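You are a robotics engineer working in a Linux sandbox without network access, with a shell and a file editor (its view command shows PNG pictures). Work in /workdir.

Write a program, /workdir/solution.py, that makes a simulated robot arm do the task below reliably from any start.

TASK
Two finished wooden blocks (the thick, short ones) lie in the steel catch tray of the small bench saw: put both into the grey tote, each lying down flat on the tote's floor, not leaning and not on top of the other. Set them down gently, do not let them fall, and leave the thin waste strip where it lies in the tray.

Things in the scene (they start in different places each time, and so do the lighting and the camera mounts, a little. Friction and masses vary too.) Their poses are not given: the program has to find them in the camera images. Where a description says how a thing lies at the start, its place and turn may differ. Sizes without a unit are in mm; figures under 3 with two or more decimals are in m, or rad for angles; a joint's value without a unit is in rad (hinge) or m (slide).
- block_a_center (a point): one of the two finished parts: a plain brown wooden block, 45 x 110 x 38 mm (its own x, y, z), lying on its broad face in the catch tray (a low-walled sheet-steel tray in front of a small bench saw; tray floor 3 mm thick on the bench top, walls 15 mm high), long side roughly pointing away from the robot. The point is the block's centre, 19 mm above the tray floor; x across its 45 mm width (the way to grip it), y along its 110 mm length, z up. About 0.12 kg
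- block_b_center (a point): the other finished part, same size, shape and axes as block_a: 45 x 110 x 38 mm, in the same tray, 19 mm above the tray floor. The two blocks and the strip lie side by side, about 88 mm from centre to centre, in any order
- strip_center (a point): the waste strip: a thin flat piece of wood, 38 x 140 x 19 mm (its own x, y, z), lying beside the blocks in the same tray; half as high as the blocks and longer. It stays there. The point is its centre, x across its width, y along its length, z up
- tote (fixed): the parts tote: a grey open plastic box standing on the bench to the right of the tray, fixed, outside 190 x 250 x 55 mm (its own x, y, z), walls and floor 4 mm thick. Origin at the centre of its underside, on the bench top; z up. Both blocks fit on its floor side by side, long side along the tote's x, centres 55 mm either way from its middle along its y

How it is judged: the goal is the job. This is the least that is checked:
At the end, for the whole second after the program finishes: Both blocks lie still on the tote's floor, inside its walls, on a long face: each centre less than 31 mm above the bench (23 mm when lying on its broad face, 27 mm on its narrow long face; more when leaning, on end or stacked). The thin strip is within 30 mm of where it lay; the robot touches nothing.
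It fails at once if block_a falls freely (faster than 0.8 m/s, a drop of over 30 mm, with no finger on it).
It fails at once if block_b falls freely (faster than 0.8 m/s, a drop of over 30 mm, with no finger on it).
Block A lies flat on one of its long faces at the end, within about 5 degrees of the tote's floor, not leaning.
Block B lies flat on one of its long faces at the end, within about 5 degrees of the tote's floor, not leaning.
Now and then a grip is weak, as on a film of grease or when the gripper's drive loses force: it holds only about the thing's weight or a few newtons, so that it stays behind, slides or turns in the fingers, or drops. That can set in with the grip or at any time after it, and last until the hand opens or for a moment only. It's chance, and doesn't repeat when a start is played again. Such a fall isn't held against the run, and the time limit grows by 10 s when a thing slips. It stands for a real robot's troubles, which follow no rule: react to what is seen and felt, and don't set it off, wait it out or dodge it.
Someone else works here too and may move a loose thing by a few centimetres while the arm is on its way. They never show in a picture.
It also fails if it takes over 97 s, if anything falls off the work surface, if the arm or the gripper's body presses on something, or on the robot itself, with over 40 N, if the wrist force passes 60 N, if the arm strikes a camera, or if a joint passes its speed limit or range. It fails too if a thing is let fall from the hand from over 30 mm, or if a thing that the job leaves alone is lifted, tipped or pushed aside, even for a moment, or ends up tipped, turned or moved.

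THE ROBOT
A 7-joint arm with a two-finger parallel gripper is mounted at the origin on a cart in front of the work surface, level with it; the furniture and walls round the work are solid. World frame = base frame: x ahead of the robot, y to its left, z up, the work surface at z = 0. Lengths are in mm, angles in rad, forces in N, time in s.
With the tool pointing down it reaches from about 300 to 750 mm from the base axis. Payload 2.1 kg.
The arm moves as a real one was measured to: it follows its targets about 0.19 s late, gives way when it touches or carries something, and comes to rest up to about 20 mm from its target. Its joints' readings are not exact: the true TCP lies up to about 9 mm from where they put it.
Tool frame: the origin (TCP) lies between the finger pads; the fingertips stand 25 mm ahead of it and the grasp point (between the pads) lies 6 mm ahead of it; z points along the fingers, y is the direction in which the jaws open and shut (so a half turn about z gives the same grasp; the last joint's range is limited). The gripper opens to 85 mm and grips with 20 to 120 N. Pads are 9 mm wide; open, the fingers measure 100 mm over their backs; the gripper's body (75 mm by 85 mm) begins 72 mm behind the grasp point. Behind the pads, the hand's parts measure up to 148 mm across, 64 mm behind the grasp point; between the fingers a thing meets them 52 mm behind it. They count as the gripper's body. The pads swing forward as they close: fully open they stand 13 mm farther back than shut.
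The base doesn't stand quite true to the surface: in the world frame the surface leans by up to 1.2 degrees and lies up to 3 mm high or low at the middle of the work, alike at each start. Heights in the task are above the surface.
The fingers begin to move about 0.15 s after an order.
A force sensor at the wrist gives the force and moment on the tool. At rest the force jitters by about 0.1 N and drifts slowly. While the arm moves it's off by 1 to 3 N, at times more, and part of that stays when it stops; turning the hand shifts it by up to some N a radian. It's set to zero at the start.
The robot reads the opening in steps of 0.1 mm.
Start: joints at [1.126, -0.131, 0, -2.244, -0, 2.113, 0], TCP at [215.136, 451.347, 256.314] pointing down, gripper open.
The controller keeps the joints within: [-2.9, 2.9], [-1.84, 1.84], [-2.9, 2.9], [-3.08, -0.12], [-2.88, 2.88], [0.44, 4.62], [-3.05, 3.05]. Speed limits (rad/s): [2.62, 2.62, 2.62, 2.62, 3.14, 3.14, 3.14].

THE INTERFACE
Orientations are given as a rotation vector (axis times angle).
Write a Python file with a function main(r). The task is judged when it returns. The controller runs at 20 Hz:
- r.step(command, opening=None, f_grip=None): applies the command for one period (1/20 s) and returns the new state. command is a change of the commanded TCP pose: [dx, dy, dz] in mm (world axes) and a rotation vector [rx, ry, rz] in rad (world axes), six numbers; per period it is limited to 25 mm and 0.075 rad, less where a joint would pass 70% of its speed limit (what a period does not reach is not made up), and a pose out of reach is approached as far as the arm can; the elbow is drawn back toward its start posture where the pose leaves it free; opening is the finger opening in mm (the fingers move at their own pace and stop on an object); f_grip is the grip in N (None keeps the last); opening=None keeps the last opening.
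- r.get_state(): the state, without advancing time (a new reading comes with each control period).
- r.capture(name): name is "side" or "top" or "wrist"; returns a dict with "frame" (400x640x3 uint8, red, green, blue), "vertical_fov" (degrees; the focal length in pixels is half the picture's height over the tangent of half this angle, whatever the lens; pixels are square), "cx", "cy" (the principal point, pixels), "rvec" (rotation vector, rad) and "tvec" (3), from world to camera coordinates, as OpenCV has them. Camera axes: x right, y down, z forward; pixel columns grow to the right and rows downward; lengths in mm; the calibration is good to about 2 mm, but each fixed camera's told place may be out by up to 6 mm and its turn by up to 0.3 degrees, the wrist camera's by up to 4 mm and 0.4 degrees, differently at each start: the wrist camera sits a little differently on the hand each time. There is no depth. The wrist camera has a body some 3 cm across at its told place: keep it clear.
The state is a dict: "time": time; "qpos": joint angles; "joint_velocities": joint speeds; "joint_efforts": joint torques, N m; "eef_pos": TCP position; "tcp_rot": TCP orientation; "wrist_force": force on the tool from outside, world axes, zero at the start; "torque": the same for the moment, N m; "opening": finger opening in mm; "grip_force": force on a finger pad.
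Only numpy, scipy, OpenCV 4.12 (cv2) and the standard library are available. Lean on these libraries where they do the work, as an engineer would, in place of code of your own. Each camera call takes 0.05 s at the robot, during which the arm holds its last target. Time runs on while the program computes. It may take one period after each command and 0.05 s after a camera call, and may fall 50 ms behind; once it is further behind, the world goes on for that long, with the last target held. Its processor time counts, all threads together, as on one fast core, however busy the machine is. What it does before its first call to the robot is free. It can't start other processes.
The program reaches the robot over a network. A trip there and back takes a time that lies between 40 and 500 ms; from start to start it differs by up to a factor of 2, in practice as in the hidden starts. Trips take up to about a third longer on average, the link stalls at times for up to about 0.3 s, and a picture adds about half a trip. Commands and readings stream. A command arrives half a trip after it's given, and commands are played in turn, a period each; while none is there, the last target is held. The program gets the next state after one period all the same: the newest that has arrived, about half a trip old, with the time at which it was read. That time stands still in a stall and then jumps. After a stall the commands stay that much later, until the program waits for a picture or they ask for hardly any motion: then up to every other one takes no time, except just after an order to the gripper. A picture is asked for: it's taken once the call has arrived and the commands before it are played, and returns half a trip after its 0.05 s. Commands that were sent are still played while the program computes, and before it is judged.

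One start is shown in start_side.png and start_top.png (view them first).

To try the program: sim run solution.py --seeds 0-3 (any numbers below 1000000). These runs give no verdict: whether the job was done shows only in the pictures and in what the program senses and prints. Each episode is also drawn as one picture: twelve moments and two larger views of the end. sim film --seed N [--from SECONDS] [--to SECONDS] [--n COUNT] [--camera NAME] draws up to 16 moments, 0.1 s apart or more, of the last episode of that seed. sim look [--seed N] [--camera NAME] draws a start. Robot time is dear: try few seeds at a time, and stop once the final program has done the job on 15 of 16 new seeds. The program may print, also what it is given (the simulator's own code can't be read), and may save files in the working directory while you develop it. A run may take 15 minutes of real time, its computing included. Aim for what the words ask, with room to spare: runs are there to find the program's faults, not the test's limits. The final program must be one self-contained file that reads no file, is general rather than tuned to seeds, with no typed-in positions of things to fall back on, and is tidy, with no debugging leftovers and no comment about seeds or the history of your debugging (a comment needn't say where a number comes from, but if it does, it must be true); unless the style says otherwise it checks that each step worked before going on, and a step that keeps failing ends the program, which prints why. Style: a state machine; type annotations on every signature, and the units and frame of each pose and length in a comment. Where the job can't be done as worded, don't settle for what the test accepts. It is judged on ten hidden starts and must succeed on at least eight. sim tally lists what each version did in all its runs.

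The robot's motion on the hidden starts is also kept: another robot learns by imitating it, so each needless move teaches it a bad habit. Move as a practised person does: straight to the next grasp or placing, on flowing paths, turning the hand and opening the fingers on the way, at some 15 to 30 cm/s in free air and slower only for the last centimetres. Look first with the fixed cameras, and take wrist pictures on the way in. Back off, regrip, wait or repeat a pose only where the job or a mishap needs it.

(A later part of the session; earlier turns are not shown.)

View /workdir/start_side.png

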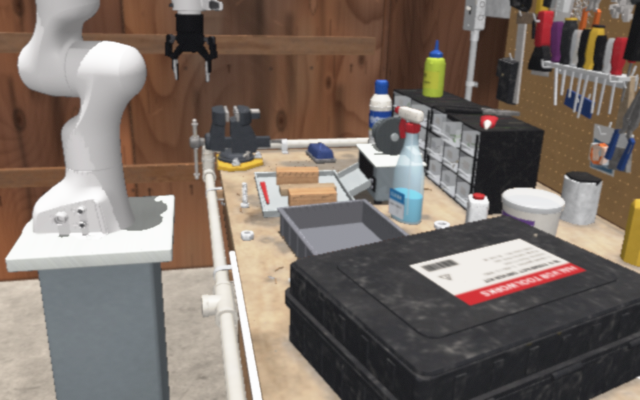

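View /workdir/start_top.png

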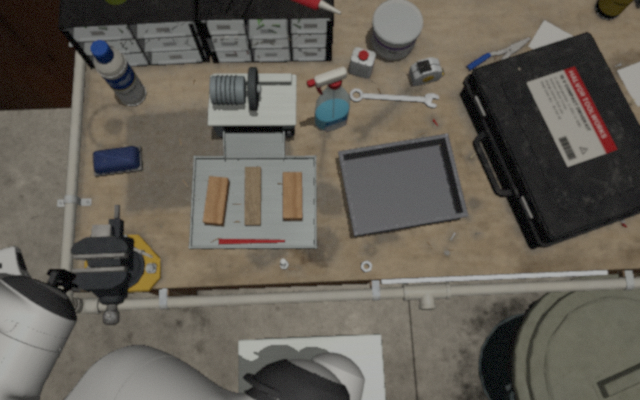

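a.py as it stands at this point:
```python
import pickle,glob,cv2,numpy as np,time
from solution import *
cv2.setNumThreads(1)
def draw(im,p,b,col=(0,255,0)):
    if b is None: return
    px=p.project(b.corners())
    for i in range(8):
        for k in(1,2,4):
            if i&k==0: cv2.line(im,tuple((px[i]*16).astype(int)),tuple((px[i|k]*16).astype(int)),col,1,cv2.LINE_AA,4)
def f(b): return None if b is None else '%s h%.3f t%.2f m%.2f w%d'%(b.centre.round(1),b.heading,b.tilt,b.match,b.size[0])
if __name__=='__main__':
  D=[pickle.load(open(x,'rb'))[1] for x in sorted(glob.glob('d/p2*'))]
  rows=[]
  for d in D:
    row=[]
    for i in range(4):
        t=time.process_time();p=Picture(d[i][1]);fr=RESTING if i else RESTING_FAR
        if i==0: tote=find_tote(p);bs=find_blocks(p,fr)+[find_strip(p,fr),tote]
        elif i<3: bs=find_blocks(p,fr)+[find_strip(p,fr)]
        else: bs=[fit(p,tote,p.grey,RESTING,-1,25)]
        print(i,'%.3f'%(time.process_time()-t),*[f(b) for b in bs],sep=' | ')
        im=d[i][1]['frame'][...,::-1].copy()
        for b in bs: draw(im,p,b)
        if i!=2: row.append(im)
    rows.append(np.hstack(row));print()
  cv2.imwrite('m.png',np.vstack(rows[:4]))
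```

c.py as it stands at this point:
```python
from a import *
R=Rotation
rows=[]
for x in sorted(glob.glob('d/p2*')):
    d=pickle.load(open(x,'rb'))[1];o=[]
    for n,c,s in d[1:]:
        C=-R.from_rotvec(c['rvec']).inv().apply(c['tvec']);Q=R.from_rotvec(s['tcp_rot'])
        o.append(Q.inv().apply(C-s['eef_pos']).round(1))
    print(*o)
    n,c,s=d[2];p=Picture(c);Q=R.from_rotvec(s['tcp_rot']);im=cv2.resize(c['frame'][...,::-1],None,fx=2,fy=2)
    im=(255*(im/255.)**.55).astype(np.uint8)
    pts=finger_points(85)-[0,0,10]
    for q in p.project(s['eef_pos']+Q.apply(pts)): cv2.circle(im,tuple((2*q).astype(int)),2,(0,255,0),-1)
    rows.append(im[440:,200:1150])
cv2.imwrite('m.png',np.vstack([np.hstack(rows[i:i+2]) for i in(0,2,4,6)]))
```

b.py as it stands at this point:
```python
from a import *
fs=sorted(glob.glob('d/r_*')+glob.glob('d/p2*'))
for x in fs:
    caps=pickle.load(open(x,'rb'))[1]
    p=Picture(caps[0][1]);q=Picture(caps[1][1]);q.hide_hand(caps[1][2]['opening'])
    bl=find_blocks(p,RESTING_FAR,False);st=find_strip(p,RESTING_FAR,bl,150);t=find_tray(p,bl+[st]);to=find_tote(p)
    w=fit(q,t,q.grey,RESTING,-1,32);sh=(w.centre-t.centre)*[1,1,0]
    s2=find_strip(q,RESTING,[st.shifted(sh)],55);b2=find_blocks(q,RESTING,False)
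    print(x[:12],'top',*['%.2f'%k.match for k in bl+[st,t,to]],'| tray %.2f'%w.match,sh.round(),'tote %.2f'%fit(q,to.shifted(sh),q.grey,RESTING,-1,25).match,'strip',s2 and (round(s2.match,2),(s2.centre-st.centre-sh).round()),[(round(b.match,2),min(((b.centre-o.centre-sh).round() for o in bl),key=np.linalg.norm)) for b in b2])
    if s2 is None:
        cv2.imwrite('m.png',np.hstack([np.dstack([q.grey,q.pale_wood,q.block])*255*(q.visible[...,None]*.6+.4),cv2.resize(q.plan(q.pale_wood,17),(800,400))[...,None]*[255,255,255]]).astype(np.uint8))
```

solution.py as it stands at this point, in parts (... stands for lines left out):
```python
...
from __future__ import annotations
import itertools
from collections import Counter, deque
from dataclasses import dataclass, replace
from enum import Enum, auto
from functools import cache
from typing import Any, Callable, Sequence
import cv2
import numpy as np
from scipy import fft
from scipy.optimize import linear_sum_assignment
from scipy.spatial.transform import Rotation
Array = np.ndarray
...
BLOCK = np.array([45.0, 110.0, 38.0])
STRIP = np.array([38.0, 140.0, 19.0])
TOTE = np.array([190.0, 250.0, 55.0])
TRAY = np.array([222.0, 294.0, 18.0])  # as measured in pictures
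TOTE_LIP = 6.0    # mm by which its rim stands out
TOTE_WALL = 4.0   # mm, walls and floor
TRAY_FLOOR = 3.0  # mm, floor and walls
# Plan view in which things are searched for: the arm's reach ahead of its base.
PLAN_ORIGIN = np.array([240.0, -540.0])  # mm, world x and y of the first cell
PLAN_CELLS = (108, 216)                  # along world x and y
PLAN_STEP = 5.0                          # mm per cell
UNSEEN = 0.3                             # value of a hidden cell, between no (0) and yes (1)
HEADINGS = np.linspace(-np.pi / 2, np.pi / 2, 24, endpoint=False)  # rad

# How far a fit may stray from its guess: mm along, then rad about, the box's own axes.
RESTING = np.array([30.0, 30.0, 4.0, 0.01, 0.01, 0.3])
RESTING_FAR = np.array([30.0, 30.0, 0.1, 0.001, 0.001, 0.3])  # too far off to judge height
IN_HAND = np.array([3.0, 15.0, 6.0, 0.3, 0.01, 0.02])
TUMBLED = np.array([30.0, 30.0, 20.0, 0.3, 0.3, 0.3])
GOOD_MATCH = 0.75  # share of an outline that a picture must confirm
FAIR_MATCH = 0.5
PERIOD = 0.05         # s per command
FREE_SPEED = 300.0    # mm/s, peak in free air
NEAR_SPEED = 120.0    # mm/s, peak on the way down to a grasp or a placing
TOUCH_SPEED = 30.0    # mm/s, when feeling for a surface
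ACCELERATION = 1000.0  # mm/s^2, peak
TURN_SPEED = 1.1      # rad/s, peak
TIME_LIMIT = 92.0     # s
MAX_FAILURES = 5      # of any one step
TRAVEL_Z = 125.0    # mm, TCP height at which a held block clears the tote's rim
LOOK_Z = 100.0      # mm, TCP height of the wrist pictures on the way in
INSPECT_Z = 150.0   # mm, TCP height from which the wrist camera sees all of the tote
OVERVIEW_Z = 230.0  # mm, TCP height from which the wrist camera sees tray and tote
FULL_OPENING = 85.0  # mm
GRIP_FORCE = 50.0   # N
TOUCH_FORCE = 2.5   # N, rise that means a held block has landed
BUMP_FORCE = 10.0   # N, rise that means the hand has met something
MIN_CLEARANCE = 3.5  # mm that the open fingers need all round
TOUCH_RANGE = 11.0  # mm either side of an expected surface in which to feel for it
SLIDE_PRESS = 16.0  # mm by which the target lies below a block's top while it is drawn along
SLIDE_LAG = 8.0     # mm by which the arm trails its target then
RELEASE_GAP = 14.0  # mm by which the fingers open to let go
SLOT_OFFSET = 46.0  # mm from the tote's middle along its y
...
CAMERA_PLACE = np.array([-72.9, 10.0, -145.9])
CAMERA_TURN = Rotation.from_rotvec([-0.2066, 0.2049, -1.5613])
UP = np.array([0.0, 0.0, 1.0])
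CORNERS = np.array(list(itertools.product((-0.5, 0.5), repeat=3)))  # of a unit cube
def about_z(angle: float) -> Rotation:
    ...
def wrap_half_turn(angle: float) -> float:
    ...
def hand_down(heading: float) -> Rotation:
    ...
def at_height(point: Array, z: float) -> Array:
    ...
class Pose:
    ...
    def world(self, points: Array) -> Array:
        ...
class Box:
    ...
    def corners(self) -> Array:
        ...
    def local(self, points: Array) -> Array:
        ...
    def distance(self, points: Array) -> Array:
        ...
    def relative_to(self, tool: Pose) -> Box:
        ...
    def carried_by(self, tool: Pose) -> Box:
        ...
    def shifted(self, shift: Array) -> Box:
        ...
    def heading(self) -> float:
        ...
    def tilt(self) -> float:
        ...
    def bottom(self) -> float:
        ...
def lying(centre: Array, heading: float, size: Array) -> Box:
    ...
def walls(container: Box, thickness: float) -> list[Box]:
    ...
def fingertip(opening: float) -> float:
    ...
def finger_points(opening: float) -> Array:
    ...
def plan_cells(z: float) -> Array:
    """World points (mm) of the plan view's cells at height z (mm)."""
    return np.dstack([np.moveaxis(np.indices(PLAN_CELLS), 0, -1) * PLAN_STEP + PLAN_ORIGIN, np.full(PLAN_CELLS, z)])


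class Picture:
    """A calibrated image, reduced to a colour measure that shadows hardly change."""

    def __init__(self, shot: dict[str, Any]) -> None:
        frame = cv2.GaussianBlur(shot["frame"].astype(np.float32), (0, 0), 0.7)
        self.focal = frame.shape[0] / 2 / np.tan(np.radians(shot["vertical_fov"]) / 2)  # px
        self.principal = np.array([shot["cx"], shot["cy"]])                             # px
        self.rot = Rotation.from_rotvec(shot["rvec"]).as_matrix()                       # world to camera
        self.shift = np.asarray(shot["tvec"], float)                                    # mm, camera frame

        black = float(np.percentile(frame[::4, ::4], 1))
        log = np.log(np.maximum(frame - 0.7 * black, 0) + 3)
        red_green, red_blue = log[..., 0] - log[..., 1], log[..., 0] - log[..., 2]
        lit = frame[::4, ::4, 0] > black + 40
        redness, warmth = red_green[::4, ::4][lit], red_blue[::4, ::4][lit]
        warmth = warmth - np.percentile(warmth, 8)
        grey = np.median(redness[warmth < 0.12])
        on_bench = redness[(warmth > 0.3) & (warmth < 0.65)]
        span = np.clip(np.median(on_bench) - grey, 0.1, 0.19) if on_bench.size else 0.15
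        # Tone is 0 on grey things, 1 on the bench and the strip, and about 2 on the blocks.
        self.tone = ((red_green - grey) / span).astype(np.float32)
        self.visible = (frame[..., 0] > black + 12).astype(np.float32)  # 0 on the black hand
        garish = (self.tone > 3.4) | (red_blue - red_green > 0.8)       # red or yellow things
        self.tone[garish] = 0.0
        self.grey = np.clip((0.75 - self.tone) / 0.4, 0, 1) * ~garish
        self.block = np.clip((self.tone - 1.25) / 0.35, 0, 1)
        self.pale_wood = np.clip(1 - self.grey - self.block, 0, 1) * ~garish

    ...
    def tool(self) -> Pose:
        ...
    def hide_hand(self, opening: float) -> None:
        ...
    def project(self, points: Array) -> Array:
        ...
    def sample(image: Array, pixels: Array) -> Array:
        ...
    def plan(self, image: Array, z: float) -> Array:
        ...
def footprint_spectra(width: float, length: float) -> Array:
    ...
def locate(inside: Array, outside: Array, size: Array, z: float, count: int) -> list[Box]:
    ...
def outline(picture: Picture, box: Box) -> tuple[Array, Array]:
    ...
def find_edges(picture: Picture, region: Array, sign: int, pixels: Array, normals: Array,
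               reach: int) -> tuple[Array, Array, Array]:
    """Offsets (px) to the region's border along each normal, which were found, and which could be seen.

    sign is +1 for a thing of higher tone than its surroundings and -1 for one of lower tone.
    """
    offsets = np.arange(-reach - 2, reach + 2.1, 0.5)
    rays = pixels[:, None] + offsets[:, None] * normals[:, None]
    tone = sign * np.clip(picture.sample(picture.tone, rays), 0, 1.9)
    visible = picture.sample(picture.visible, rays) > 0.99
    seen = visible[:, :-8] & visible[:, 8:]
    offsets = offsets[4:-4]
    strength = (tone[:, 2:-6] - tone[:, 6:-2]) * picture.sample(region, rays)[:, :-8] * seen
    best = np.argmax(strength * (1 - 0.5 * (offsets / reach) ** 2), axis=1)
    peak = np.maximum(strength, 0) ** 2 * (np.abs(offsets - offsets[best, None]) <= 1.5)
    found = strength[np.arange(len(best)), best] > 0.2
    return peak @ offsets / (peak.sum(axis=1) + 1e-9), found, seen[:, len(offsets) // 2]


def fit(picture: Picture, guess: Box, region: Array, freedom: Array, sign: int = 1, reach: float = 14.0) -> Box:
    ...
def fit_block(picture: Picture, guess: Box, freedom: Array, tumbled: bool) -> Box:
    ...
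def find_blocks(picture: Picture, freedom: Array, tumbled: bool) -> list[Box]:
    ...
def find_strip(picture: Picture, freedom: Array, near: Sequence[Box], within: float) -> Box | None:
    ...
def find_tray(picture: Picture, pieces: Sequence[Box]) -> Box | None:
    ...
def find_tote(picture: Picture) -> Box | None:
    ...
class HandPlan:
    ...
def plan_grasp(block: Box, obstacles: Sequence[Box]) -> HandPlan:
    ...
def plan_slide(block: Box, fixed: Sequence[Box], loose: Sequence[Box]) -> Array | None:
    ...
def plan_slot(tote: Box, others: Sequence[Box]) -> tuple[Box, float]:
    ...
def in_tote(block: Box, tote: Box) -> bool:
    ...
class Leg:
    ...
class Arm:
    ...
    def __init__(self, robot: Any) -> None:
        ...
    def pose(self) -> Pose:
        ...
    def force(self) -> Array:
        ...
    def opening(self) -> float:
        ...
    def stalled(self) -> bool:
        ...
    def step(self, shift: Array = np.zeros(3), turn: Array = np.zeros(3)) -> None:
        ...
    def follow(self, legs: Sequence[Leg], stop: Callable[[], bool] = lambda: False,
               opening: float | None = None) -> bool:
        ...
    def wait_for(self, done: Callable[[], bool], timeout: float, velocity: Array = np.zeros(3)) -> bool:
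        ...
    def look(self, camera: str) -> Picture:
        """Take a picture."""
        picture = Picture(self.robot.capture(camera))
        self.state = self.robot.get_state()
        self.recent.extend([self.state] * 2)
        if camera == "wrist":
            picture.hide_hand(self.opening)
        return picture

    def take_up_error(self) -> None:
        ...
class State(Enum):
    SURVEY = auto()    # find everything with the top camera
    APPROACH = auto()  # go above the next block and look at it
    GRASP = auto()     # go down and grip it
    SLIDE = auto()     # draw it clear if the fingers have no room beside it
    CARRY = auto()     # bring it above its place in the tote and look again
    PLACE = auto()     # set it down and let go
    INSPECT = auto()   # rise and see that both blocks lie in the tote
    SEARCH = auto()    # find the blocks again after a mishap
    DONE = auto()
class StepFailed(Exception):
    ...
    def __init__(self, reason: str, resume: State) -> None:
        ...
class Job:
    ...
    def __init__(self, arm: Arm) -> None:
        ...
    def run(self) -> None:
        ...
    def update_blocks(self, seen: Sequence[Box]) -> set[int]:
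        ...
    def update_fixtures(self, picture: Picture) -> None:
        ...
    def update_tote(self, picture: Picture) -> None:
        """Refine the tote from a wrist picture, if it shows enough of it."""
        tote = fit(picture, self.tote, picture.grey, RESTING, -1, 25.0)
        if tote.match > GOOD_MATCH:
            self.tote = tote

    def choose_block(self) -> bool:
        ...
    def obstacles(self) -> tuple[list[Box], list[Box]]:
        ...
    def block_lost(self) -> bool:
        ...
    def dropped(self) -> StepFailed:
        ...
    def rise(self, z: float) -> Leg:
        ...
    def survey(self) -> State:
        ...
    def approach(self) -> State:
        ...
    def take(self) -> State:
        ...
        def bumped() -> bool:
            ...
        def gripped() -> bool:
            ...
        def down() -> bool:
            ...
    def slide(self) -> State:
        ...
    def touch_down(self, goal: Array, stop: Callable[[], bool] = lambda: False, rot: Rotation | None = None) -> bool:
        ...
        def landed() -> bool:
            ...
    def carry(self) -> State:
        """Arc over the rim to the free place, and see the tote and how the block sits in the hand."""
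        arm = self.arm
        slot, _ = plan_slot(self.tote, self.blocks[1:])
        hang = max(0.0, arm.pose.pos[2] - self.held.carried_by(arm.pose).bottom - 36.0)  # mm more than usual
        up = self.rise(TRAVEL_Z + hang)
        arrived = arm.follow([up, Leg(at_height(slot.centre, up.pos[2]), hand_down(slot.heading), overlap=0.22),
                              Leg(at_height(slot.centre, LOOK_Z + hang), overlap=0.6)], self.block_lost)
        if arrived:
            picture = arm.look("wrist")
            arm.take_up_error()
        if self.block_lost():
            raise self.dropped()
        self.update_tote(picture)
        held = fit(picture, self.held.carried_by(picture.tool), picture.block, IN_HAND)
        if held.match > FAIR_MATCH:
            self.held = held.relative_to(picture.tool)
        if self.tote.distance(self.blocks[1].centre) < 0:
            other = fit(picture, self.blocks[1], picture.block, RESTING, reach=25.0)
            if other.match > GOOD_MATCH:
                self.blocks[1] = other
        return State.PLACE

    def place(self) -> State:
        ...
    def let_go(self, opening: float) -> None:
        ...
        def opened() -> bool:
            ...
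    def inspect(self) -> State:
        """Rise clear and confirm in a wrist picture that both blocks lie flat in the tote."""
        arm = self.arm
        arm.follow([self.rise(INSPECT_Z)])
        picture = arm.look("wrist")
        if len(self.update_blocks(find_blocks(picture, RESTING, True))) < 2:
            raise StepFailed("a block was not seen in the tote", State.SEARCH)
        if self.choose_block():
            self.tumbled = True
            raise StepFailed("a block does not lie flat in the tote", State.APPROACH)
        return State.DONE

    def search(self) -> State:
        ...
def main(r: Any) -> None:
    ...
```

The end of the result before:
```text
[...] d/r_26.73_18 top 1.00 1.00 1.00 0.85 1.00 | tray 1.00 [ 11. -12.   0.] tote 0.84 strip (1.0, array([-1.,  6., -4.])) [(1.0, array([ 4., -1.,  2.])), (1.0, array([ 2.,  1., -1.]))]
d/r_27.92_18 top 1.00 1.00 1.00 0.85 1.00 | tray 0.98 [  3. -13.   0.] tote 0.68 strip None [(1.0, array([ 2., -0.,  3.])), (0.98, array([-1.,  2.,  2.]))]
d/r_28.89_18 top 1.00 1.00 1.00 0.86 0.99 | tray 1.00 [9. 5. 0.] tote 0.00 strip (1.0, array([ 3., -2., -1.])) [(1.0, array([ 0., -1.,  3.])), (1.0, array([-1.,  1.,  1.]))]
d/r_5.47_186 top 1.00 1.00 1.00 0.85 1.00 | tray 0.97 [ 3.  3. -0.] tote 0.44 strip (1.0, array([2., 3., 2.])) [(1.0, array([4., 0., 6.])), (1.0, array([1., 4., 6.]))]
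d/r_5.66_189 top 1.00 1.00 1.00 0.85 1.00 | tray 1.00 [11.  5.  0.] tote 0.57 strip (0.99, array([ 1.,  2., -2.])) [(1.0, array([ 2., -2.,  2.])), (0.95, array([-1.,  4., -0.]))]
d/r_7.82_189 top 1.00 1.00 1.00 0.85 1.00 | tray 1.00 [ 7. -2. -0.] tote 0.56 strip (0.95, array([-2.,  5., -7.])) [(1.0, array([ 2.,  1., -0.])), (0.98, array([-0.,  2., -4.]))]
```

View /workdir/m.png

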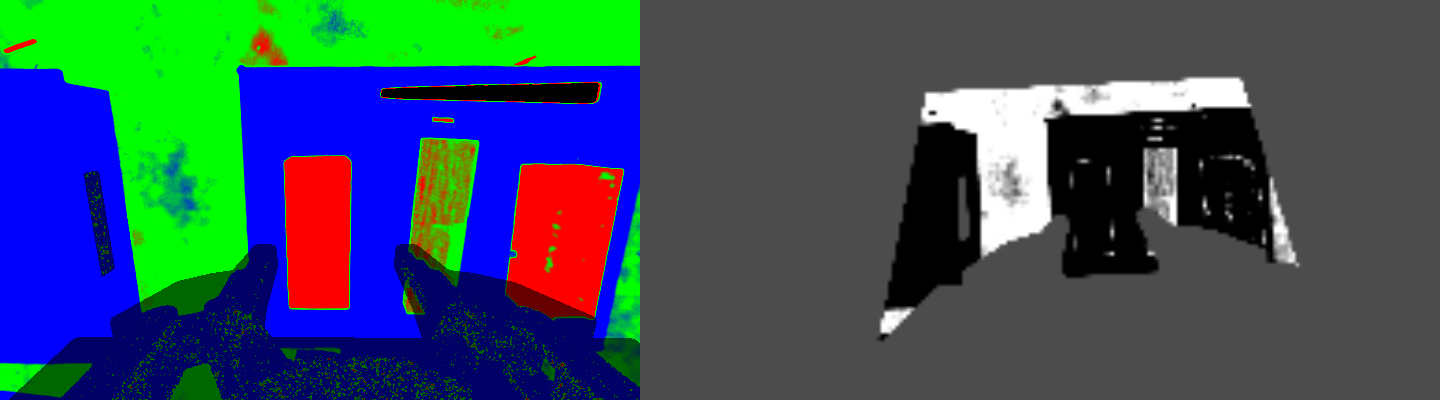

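```bash
cd /workdir; cat > c.py <<'E'
from a import *
fs=sorted(glob.glob('d/r_*')+glob.glob('d/p2*'))
for x in fs:
    caps=pickle.load(open(x,'rb'))[1];o=x[:10]
    for i in (0,1):
        c=caps[i][1];p=Picture(c)
        if i: p.hide_hand(caps[1][2]['opening']);w=fit(p,t,p.grey,RESTING,-1,32);bl=find_blocks(p,RESTING,False);st=find_strip(p,RESTING,[st],55) or st.shifted(w.centre-t.centre)
        else: bl=find_blocks(p,RESTING_FAR,False);st=find_strip(p,RESTING_FAR,bl,150);t=find_tray(p,bl+[st])
        frame=cv2.GaussianBlur(c['frame'].astype(np.float32),(0,0),.7);black=np.percentile(frame[::4,::4],1);log=np.log(np.maximum(frame-.7*black,0)+3)
        rg=log[...,0]-log[...,1];rb=log[...,0]-log[...,2];lit=frame[::4,::4,0]>black+40
        r_,w_=rg[::4,::4][lit],rb[::4,::4][lit];w_=w_-np.percentile(w_,8);g=np.median(r_[w_<.12]);bn=r_[(w_>.3)&(w_<.65)]-g
        def v(b):
            m=np.zeros((400,640),np.uint8);cv2.fillConvexPoly(m,cv2.convexHull(p.project(replace(b,size=b.size*.7).corners()).astype(np.int32)),1);return np.percentile(rg[(m>0)&(p.visible>0)]-g,[10,50,90]).round(2)
        o+=' || bench %s strip %s blk %s %s'%(np.percentile(bn,[50,80]).round(2),v(st),v(bl[0]),v(bl[1]))
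    print(o)
E
python3 c.py
```

```text
d/p2_-10.7 || bench [0.12 0.13] strip [0.12 0.13 0.14] blk [0.22 0.23 0.25] [0.22 0.22 0.25] || bench [0.18 0.19] strip [0.21 0.22 0.23] blk [0.32 0.35 0.38] [0.31 0.34 0.37]
d/p2_-10.8 || bench [0.11 0.12] strip [0.12 0.12 0.13] blk [0.19 0.21 0.23] [0.19 0.21 0.23] || bench [0.16 0.17] strip [0.16 0.17 0.18] blk [0.28 0.3  0.34] [0.3  0.32 0.35]
d/p2_-2.71 || bench [0.12 0.13] strip [0.13 0.14 0.14] blk [0.22 0.24 0.26] [0.22 0.24 0.26] || bench [0.15 0.17] strip [0.18 0.19 0.2 ] blk [0.3  0.32 0.36] [0.3  0.31 0.36]
d/p2_-6.91 || bench [0.11 0.12] strip [0.13 0.13 0.14] blk [0.22 0.23 0.25] [0.21 0.23 0.25] || bench [0.18 0.22] strip [0.18 0.21 0.22] blk [0.31 0.33 0.36] [0.3  0.32 0.36]
d/p2_-9.17 || bench [0.12 0.13] strip [0.12 0.13 0.13] blk [0.22 0.23 0.25] [0.21 0.22 0.24] || bench [0.18 0.19] strip [0.19 0.2  0.21] blk [0.32 0.34 0.36] [0.31 0.34 0.37]
d/p2_26.31 || bench [0.13 0.15] strip [0.15 0.15 0.16] blk [0.24 0.25 0.27] [0.24 0.25 0.27] || bench [0.15 0.17] strip [0.18 0.19 0.2 ] blk [0.31 0.33 0.36] [0.28 0.3  0.34]
d/p2_30.84 || bench [0.11 0.13] strip [0.12 0.13 0.13] blk [0.21 0.22 0.24] [0.21 0.22 0.24] || bench [0.16 0.18] strip [0.19 0.2  0.21] blk [0.3  0.32 0.36] [0.32 0.34 0.37]
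d/p2_8.89. || bench [0.11 0.13] strip [0.13 0.13 0.14] blk [0.22 0.23 0.25] [0.22 0.23 0.25] || bench [0.14 0.15] strip [0.15 0.16 0.17] blk [0.26 0.28 0.31] [0.29 0.3  0.33]
d/r_-18.25 || bench [0.11 0.13] strip [0.12 0.13 0.13] blk [0.22 0.23 0.25] [0.21 0.22 0.25] || bench [0.15 0.17] strip [0.18 0.2  0.21] blk [0.32 0.33 0.37] [0.27 0.31 0.34]
d/r_-24.67 || bench [0.11 0.13] strip [0.12 0.12 0.13] blk [0.21 0.22 0.24] [0.21 0.22 0.24] || bench [0.15 0.16] strip [0.16 0.17 0.18] blk [0.27 0.3  0.34] [0.3  0.31 0.35]
d/r_-4.34_ || bench [0.12 0.13] strip [0.12 0.13 0.14] blk [0.21 0.22 0.25] [0.21 0.22 0.24] || bench [0.15 0.17] strip [0.17 0.18 0.19] blk [0.28 0.3  0.34] [0.3  0.32 0.35]
d/r_-7.98_ || bench [0.12 0.13] strip [0.13 0.14 0.15] blk [0.22 0.24 0.26] [0.23 0.24 0.26] || bench [0.17 0.19] strip [0.2  0.21 0.23] blk [0.32 0.35 0.38] [0.3  0.33 0.36]
d/r_-8.31_ || bench [0.11 0.12] strip [0.13 0.13 0.14] blk [0.21 0.22 0.25] [0.21 0.22 0.25] || bench [0.17 0.19] strip [0.18 0.19 0.21] blk [0.33 0.34 0.38] [0.3  0.32 0.36]
d/r_-9.79_ || bench [0.12 0.13] strip [0.12 0.12 0.13] blk [0.2  0.21 0.23] [0.2  0.21 0.23] || bench [0.15 0.17] strip [0.16 0.18 0.2 ] blk [0.26 0.31 0.34] [0.31 0.32 0.36]
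d/r_16.22_ || bench [0.11 0.13] strip [0.12 0.13 0.14] blk [0.21 0.22 0.24] [0.22 0.23 0.26] || bench [0.13 0.14] strip [0.14 0.15 0.16] blk [0.25 0.27 0.31] [0.25 0.27 0.31]
d/r_2.32_1 || bench [0.12 0.13] strip [0.13 0.13 0.14] blk [0.17 0.2  0.24] [0.17 0.2  0.24] || bench [0.15 0.17] strip [0.16 0.18 0.19] blk [0.29 0.32 0.36] [0.25 0.29 0.34]
d/r_23.43_ || bench [0.12 0.13] strip [0.14 0.14 0.15] blk [0.22 0.23 0.26] [0.22 0.24 0.26] || bench [0.13 0.16] strip [0.15 0.16 0.17] blk [0.28 0.3  0.33] [0.25 0.28 0.32]
d/r_26.73_ || bench [0.12 0.13] strip [0.14 0.14 0.15] blk [0.23 0.24 0.26] [0.23 0.24 0.27] || bench [0.16 0.19] strip [0.17 0.18 0.19] blk [0.29 0.32 0.35] [0.29 0.31 0.34]
d/r_27.92_ || bench [0.11 0.12] strip [0.12 0.13 0.13] blk [0.2  0.22 0.25] [0.2  0.22 0.25] || bench [0.12 0.15] strip [0.16 0.17 0.18] blk [0.3  0.31 0.35] [0.21 0.27 0.31]
d/r_28.89_ || bench [0.12 0.13] strip [0.13 0.14 0.15] blk [0.23 0.24 0.27] [0.23 0.24 0.27] || bench [0.14 0.16] strip [0.16 0.17 0.18] blk [0.28 0.29 0.33] [0.29 0.3  0.34]
d/r_5.47_1 || bench [0.11 0.13] strip [0.13 0.13 0.14] blk [0.22 0.24 0.27] [0.22 0.24 0.26] || bench [0.13 0.15] strip [0.15 0.16 0.18] blk [0.26 0.28 0.32] [0.26 0.29 0.32]
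d/r_5.66_1 || bench [0.11 0.13] strip [0.13 0.13 0.14] blk [0.22 0.23 0.25] [0.21 0.22 0.24] || bench [0.16 0.18] strip [0.18 0.2  0.21] blk [0.32 0.33 0.37] [0.28 0.31 0.34]
d/r_7.82_1 || bench [0.13 0.14] strip [0.13 0.14 0.15] blk [0.22 0.23 0.25] [0.22 0.23 0.25] || bench [0.17 0.19] strip [0.19 0.2  0.22] blk [0.33 0.35 0.38] [0.3  0.32 0.36]
```

```bash
cd /workdir; python3 - <<'E'
s=open('solution.py').read()
def rep(a,b):
    global s
    assert a in s,a
    s=s.replace(a,b)
rep('def __init__(self, shot: dict[str, Any]) -> None:','def __init__(self, shot: dict[str, Any], camera: str) -> None:')
rep('Picture(self.robot.capture(camera))','Picture(self.robot.capture(camera), camera)')
rep('np.clip(np.median(on_bench) - grey, 0.1, 0.19) if on_bench.size else 0.15','np.clip(np.percentile(on_bench, 80) - grey if on_bench.size else 1.0, *BENCH_REDNESS[camera])')
rep('np.clip((0.75 - self.tone) / 0.4, 0, 1) * ~garish','np.clip((0.68 - self.tone) / 0.36, 0, 1) * ~garish')
rep('''np.clip((self.tone - 1.25) / 0.35, 0, 1)
        self.pale_wood = np.clip(1 - self.grey - self.block, 0, 1) * ~garish''','''np.clip((self.tone - 1.2) / 0.3, 0, 1)
        self.wood = (1 - self.grey) * ~garish
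        self.pale_wood = self.wood - self.block''')
rep('and about 2 on the blocks','and 1.5 to 2 on the blocks')
rep('self.tone > 3.4','self.tone > 3.1')
rep('rays), 0, 1.9)','rays), 0, 1.7)')
rep('# How far a fit','''# By camera, the range of the bench's log(red / green) above that of grey things.
BENCH_REDNESS = {"top": (0.115, 0.15), "wrist": (0.15, 0.19)}

# How far a fit''')
rep('picture.tool), picture.block, IN_HAND)','picture.tool), picture.wood, IN_HAND)')
rep('fit(picture, self.blocks[1], picture.block, RESTING, reach=25.0)','fit(picture, self.blocks[1], picture.wood, RESTING, reach=25.0)')
rep('picture.grey, RESTING, -1, 25.0','picture.grey, RESTING, -1, 30.0')
rep('''        if len(self.update_blocks(find_blocks(picture, RESTING, True))) < 2:
''','''        seen = [fit(picture, block, picture.wood, RESTING, reach=20.0) for block in self.blocks]
        if min(block.match for block in seen) < 0.9:
            seen = find_blocks(picture, RESTING, True)
        if len(self.update_blocks(seen)) < 2:
''')
open('solution.py','w').write(s)
E
sed -i 's/p=Picture(c)/p=Picture(c,n)/' v.py; sed -i "s/Picture(caps\[0\]\[1\])/Picture(caps[0][1],'top')/; s/Picture(caps\[1\]\[1\])/Picture(caps[1][1],'wrist')/" b.py; OMP_NUM_THREADS=1 python3 b.py | cut -c1-190; python3 mk.py drop.py; sim run dbg.py --seeds 32-34 | grep -v drawn
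```

```text
d/p2_-10.72. top 0.81 0.94 1.00 0.85 1.00 | tray 1.00 [ 4. -5.  0.] tote 0.73 strip (0.9, array([ 1.,  2., -1.])) [(1.0, array([ 3., -0.,  2.])), (1.0, array([-0.,  8., -2.]))]
d/p2_-10.84. top 0.97 0.88 1.00 0.85 1.00 | tray 1.00 [  8. -10.   0.] tote 0.60 strip (0.9, array([ 2., -0., -0.])) [(0.62, array([ 3., -2., -0.])), (0.94, array([ 1.,  3., -2.]))]
d/p2_-2.71.p top 1.00 1.00 1.00 0.86 1.00 | tray 0.90 [18.  1. -0.] tote 0.54 strip (0.89, array([-1.,  2., -4.])) [(1.0, array([ 0.,  0., -3.])), (1.0, array([ 1., -1., -0.]))]
d/p2_-6.91.p top 1.00 1.00 1.00 0.85 1.00 | tray 0.88 [13.  2.  0.] tote 0.72 strip (1.0, array([ 0., -1.,  3.])) [(0.97, array([-3., -0.,  1.])), (0.91, array([-4.,  2., -0.]))]
d/p2_-9.17.p top 1.00 1.00 1.00 0.86 0.98 | tray 0.65 [25.  1.  0.] tote 0.25 strip (1.0, array([-23.,  -3.,   2.])) [(1.0, array([-26.,  -3.,   2.])), (1.0, array([-27.,  -1.,   1.]))]
d/p2_26.31.p top 1.00 1.00 1.00 0.86 1.00 | tray 0.85 [10. -4.  0.] tote 0.81 strip (0.99, array([ 1., -0.,  3.])) [(1.0, array([ 2., -1.,  1.])), (0.97, array([-1.,  3., -0.]))]
d/p2_30.84.p top 1.00 1.00 1.00 0.85 1.00 | tray 0.85 [ 8. -7. -0.] tote 0.56 strip (1.0, array([ 1., -0.,  0.])) [(1.0, array([ 1., -2., -1.])), (1.0, array([-2.,  1., -3.]))]
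d/p2_8.89.pk top 1.00 1.00 1.00 0.86 1.00 | tray 0.92 [11. -8.  0.] tote 0.34 strip (1.0, array([ 2., -2.,  0.])) [(1.0, array([ 1., -1.,  1.])), (1.0, array([-0.,  1.,  2.]))]
d/r_-18.25_1 top 1.00 1.00 1.00 0.85 0.88 | tray 1.00 [14. -5. -0.] tote 0.27 strip (1.0, array([ 1.,  2., -4.])) [(1.0, array([2., 0., 0.])), (0.91, array([-2.,  3., -2.]))]
d/r_-24.67_1 top 1.00 1.00 1.00 0.86 0.97 | tray 1.00 [ 2. -1. -0.] tote 0.28 strip (1.0, array([ 2., -3., -4.])) [(1.0, array([ 1., -1.,  1.])), (1.0, array([-0.,  1., -3.]))]
d/r_-4.34_18 top 1.00 1.00 1.00 0.86 0.96 | tray 1.00 [13.  1. -0.] tote 0.48 strip (0.7, array([-1.,  3., -7.])) [(1.0, array([ 2., -1., -3.])), (1.0, array([ 1.,  1., -6.]))]
d/r_-7.98_18 top 1.00 1.00 1.00 0.85 0.99 | tray 1.00 [2. 3. 0.] tote 0.41 strip (1.0, array([-0.,  2., -4.])) [(1.0, array([ 2., -1., -1.])), (1.0, array([-1.,  2.,  0.]))]
d/r_-8.31_18 top 1.00 1.00 1.00 0.85 1.00 | tray 1.00 [6. 1. 0.] tote 0.71 strip (0.97, array([-3.,  3., -2.])) [(1.0, array([ 2., -0., -1.])), (1.0, array([ 1.,  2., -4.]))]
d/r_-9.79_18 top 1.00 1.00 1.00 0.85 1.00 | tray 1.00 [-3. -7.  0.] tote 0.50 strip (1.0, array([-1.,  6., -4.])) [(1.0, array([ 2., -1.,  2.])), (1.0, array([-0.,  1., -1.]))]
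d/r_16.22_18 top 1.00 1.00 1.00 0.85 0.99 | tray 1.00 [12. -2. -0.] tote 0.48 strip (1.0, array([-1.,  5., -5.])) [(1.0, array([ 3., -0.,  2.])), (1.0, array([ 1.,  1., -2.]))]
d/r_2.32_186 top 0.81 0.88 1.00 0.85 1.00 | tray 1.00 [  7. -12.  -0.] tote 0.41 strip (1.0, array([ 1.,  7., -7.])) [(1.0, array([ 2., -1., -1.])), (0.93, array([ 2.,  2., -4.]))]
d/r_23.43_18 top 1.00 1.00 1.00 0.84 0.99 | tray 0.98 [-3.  1.  0.] tote 0.51 strip (0.99, array([ 1.,  2., -4.])) [(1.0, array([ 2., -2.,  1.])), (1.0, array([-0.,  2.,  3.]))]
d/r_26.73_18 top 1.00 1.00 1.00 0.85 1.00 | tray 1.00 [ 11. -12.   0.] tote 0.84 strip (1.0, array([-1.,  6., -4.])) [(0.99, array([ 5., -1.,  2.])), (1.0, array([ 2.,  2., -2.]))]
d/r_27.92_18 top 1.00 1.00 1.00 0.85 1.00 | tray 0.87 [  3. -13.   0.] tote 0.68 strip (0.99, array([ 0.,  3., -5.])) [(1.0, array([ 2., -0.,  2.])), (0.97, array([-1.,  3.,  1.]))]
d/r_28.89_18 top 1.00 1.00 1.00 0.86 0.99 | tray 1.00 [9. 5. 0.] tote 0.00 strip (1.0, array([ 3., -2., -1.])) [(1.0, array([ 0., -1.,  3.])), (1.0, array([-1.,  1.,  1.]))]
d/r_5.47_186 top 1.00 1.00 1.00 0.85 1.00 | tray 0.96 [ 3.  2. -0.] tote 0.44 strip (1.0, array([2., 3., 2.])) [(1.0, array([4., 0., 6.])), (1.0, array([1., 4., 6.]))]
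d/r_5.66_189 top 1.00 1.00 1.00 0.85 1.00 | tray 1.00 [11.  5.  0.] tote 0.57 strip (0.99, array([ 1.,  2., -3.])) [(1.0, array([ 2., -1.,  2.])), (0.95, array([-1.,  4., -0.]))]
d/r_7.82_189 top 1.00 1.00 1.00 0.85 1.00 | tray 1.00 [ 7. -2. -0.] tote 0.56 strip (0.94, array([-2.,  5., -7.])) [(1.0, array([ 1.,  1., -0.])), (0.98, array([-0.,  2., -4.]))]
seed 32: ran (38.26 s, 0.6 s of it while the program computed)
  peaks (forces smoothed over 0.04 s; joint_speed as a share of its limit): {'wrist_N': 9.94, 'joint_speed': 0.27}
  printed:
      0.4 survey   tcp[214.8 450.6 253.9] F[ 0.1 -0.1  0.1] o85.4 g0 [505.2  81.2  22. ] h0.06 t0.00 m1.00 w45 | [504.2 260.2  22. ] h0.08 t0.00 m1.00 w45 tote [ 507.8 -200.4   27.5] h-1.52 t0.00 m1.00 w190
      3.8 approach tcp[500.5  78.2  95.6] F[-0.5  0.   0.5] o69.0 g0 [510.7  67.6  23.8] h0.07 t0.00 m1.00 w45 | [506.8 249.8  23.1] h0.09 t0.00 m0.97 w45 cl11 op69
      5.5 take     tcp[510.7  69.3  41. ] F[-0.5  0.6  0.1] o43.3 g52 err[-0.   1.7  4.2]
    drop at y -33.95149223788076
      7.6 carry    tcp[ 513.3 -144.2  130.4] F[ 0.6 -0.3 -0.9] o26.6 g0  tote [ 511.3 -213.7   27.5] h-1.52 t0.00 m1.00 w190 held [-0.2  0.  17.1] h-0.00 t0.01 m0.00 w45
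    7.6 s, CARRY: the block slipped out of the fingers
     10.1 search   tcp[517.6  59.5 227.9] F[-0.2  0.3  0.1] o85.0 g0 [528.1 -58.2  25.7] h0.25 t0.00 m1.00 w45 | [507.2 246.9  21.4] h0.08 t0.00 m1.00 w38
     11.8 approach tcp[528.5 -56.7 100.5] F[ 0.2 -0.  -0.9] o69.0 g0 [526.4 -56.7  22.2] h0.26 t0.00 m0.94 w45 | [504.6 249.   21.4] h0.08 t0.00 m1.00 w38 cl-2 op55
    11.8 s, APPROACH: no room for the fingers
     15.7 slide    tcp[531.3 -49.   68. ] F[-1.2 -2.2  8.6] o0.0 g4 
     17.3 approach tcp[520.2 -23.  104.9] F[-0.4  0.1 -0.5] o69.0 g0 [528.4 -27.   23.3] h0.28 t0.00 m1.00 w45 | [496.  226.4  33.6] h0.12 t0.59 m0.76 w45 cl10 op69
     18.9 take     tcp[526.1 -27.1  49.9] F[ 0. -0.  0.] o42.5 g53 err[-2.3 -0.1 -0.4]
     21.5 carry    tcp[ 513.1 -266.4  111.6] F[-0.4 -0.7 -1.8] o42.5 g53  tote [ 509.9 -219.6   28.7] h-1.51 t0.01 m0.94 w190 held [ 2.9  1.  25.7] h-0.00 t0.01 m1.00 w45
     23.9 place    tcp[ 516.9 -266.2   52.7] F[-2.4  0.5  9.2] o47.3 g0 Fmax 9.6
     27.2 approach tcp[496.5 223.8 106. ] F[-0.5  0.2  0.3] o69.0 g0 [509.3 248.1  24.6] h0.07 t0.00 m1.00 w45 | [ 516.8 -264.4   24.2] h0.06 t0.00 m0.00 w45 cl12 op69
     29.1 take     tcp[513.2 247.   38.5] F[-0.1  0.1  0.2] o43.5 g51 err[ 3.9 -1.1  0.9]
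     32.5 carry    tcp[ 510.3 -171.    97.6] F[-0.1  0.1 -1.3] o44.5 g15  tote [ 512.6 -218.5   31. ] h-1.51 t0.01 m1.00 w190 held [-4.3  0.9  9.8] h0.00 t0.01 m1.00 w45
     35.2 place    tcp[ 517.4 -169.9   32. ] F[-0.3 -0.   1.2] o50.6 g0 Fmax 2.8
     36.7 inspect  tcp[ 528.  -171.   151.7] F[-0.2  0.   0.7] o59.1 g0 [ 511.2 -173.3   29.9] h0.05 t0.00 m1.00 w45 | [ 522.2 -269.4   29.4] h0.05 t0.01 m1.00 w45
    Both blocks lie flat in the tote.
    d/r_27.92_19356.pkl
seed 33: ran (34.26 s, 0.42 s of it while the program computed)
  peaks (forces smoothed over 0.04 s; joint_speed as a share of its limit): {'wrist_N': 9.07, 'joint_speed': 0.28}
  printed:
      0.4 survey   tcp[214.8 450.7 253.9] F[ 0.1  0.  -0.1] o85.4 g0 [454.8 101.5  22. ] h-0.30 t0.00 m1.00 w45 | [474.3 188.8  22. ] h-0.13 t0.00 m1.00 w45 tote [ 407.7 -290.7   27.5] h-1.56 t0.00 m0.97 w190
      3.6 approach tcp[450.8  97.9  96.5] F[-0.1  0.3 -0.5] o69.0 g0 [458.   99.5  22.5] h-0.29 t0.00 m1.00 w45 | [476.7 189.3  18.6] h-0.11 t0.00 m1.00 w45 cl12 op69
      5.4 take     tcp[457.3 101.1  38.3] F[ 0.3 -0.1 -0.1] o43.4 g52 err[-0.7  1.7  2.8]
    drop at y -87.1079079844676
      7.7 carry    tcp[ 427.3 -189.9  129. ] F[-0.1 -0.7  0.7] o27.9 g0  tote [ 410.1 -291.5   27.5] h-1.56 t0.00 m0.97 w190 held [ 1.2  0.  15.7] h-0.00 t0.00 m0.00 w45
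    7.7 s, CARRY: the block slipped out of the fingers
     10.2 search   tcp[459.6   0.7 227. ] F[ 0.1 -0.4 -0.2] o85.0 g0 [458.2 -82.4  21. ] h-0.14 t0.00 m1.00 w45 | [475.2 185.4  19. ] h-0.10 t0.00 m1.00 w45
     11.9 approach tcp[457.5 -78.2  99.2] F[ 0.  -0.3 -0.7] o69.0 g0 [456.1 -80.1  20.6] h-0.14 t0.00 m1.00 w45 | [472.1 186.2  21.8] h-0.10 t0.00 m0.87 w45 cl8 op69
     14.7 take     tcp[458.  -80.9  53.5] F[ 0.4 -0.  -0. ] o42.3 g52 err[2.4 2.2 5.9]
     17.3 carry    tcp[ 411.9 -339.1  116.2] F[-0.1 -0.  -1.5] o42.3 g52  tote [ 407.6 -299.4   25.6] h-1.55 t0.01 m0.97 w190 held [-1.7  0.6 31.6] h-0.01 t0.01 m1.00 w45
     19.8 place    tcp[ 415.3 -346.3   56.2] F[-1.8  0.9  7.1] o44.7 g6 Fmax 7.5
     23.2 approach tcp[471.5 180.7 104.4] F[-0.  -0.2 -0.3] o69.0 g0 [477.2 186.4  23.3] h-0.12 t0.00 m1.00 w45 | [ 412.9 -344.5   21.1] h0.02 t0.00 m0.00 w45 cl12 op69
     25.0 take     tcp[480.6 185.5  36. ] F[ 0.1 -0.  -0.1] o43.6 g48 err[ 3.3 -0.9 -0.3]
     28.4 carry    tcp[ 411.5 -247.7   97. ] F[-0.1 -0.1 -1. ] o43.5 g51  tote [ 410.4 -298.4   28.3] h-1.55 t0.01 m0.95 w190 held [-4.3  0.5 11. ] h0.00 t0.01 m1.00 w45
     31.2 place    tcp[ 416.5 -253.1   35.1] F[-1.5  0.2  6.2] o48.3 g0 Fmax 10.9
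     32.8 inspect  tcp[ 426.8 -255.3  151.4] F[0.  0.3 0.5] o59.1 g0 [ 411.4 -255.9   26.3] h0.01 t0.00 m1.00 w45 | [ 415.9 -349.    24.2] h0.02 t0.01 m1.00 w45
    Both blocks lie flat in the tote.
    d/r_-24.67_19333.pkl
seed 34: ran (32.58 s, 0.38 s of it while the program computed)
  peaks (forces smoothed over 0.04 s; joint_speed as a share of its limit): {'wrist_N': 8.85, 'joint_speed': 0.29}
  printed:
      0.3 survey   tcp[214.8 450.7 253.9] F[-0.  -0.  -0.1] o85.4 g0 [467.8  96.9  22. ] h0.07 t0.00 m1.00 w45 | [456.4 277.8  22. ] h0.18 t0.00 m1.00 w45 tote [ 499.2 -209.3   27.5] h-1.45 t0.00 m1.00 w190
      3.4 approach tcp[463.8  93.9  96.3] F[ 0.4  0.  -0.6] o69.0 g0 [480.5 100.3  23.7] h0.10 t0.00 m1.00 w45 | [465.7 286.2  22. ] h0.18 t0.00 m0.93 w45 cl10 op69
      5.3 take     tcp[479.4 101.9  42.4] F[0.2 0.1 0.1] o43.2 g52 err[-1.1  1.6  5.8]
    drop at y 50.73219516933389
      7.2 carry    tcp[498.2 -47.4 129.5] F[ 0.  -0.1 -1.1] o29.1 g0  tote [ 509.7 -204.6   27.5] h-1.45 t0.00 m1.00 w190 held [ 0.8  0.  18.7] h-0.00 t0.01 m0.00 w45
    7.2 s, CARRY: the block slipped out of the fingers
      9.9 search   tcp[489.  125.3 227.2] F[ 0.  -0.  -0.2] o85.0 g0 [501.5 -31.9  25.5] h-0.18 t0.00 m1.00 w38 | [467.6 281.6  20.4] h0.19 t0.00 m1.00 w45
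     11.7 approach tcp[501.6 -28.5 100.5] F[ 0.  -0.2 -0.5] o69.0 g0 [496.5 -31.5  25.2] h-0.16 t0.00 m1.00 w38 | [467.6 281.6  20.4] h0.19 t0.00 m1.00 w45 cl9 op62
     13.5 take     tcp[496.4 -27.2  42.4] F[-0.1  0.1  0.4] o36.4 g50 err[-0.5  1.4  3.3]
     16.1 carry    tcp[ 516.5 -254.3  104.5] F[ 0.   0.2 -1.1] o37.2 g26  tote [ 508.9 -211.7   29.2] h-1.43 t0.01 m1.00 w190 held [ 0.9  1.9 16.4] h-0.01 t0.00 m1.00 w38
     18.7 place    tcp[ 519.  -256.1   41.5] F[-0.2  0.1  2.2] o40.8 g0 Fmax 2.7
     22.3 approach tcp[467.8 276.4 101.2] F[ 0.3  0.1 -0.5] o69.0 g0 [470.  282.6  24.3] h0.17 t0.00 m1.00 w45 | [ 517.3 -253.3   24.7] h0.14 t0.00 m0.00 w38 cl11 op69
     23.9 take     tcp[473.2 282.8  39.1] F[ 0.3 -0.1 -0. ] o43.4 g52 err[3.2 0.2 1.8]
     27.2 carry    tcp[ 502.9 -158.5   98. ] F[ 0.2  0.1 -2.2] o43.4 g52  tote [ 512.  -210.6   30.8] h-1.43 t0.01 m1.00 w190 held [-3.7  1.8 12.9] h0.01 t0.00 m1.00 w45
     29.6 place    tcp[ 511.3 -162.4   38.6] F[-1.7  0.1  6. ] o45.8 g0 Fmax 15.7
     31.0 inspect  tcp[ 523.3 -162.5  148.5] F[ 0.2 -0.1  0.5] o59.1 g0 [ 507.6 -166.3   26.8] h0.11 t0.00 m1.00 w45 | [ 521.6 -259.1   29.2] h0.13 t0.01 m1.00 w38
    Both blocks lie flat in the tote.
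    d/r_5.66_19332.pkl
3 run
```

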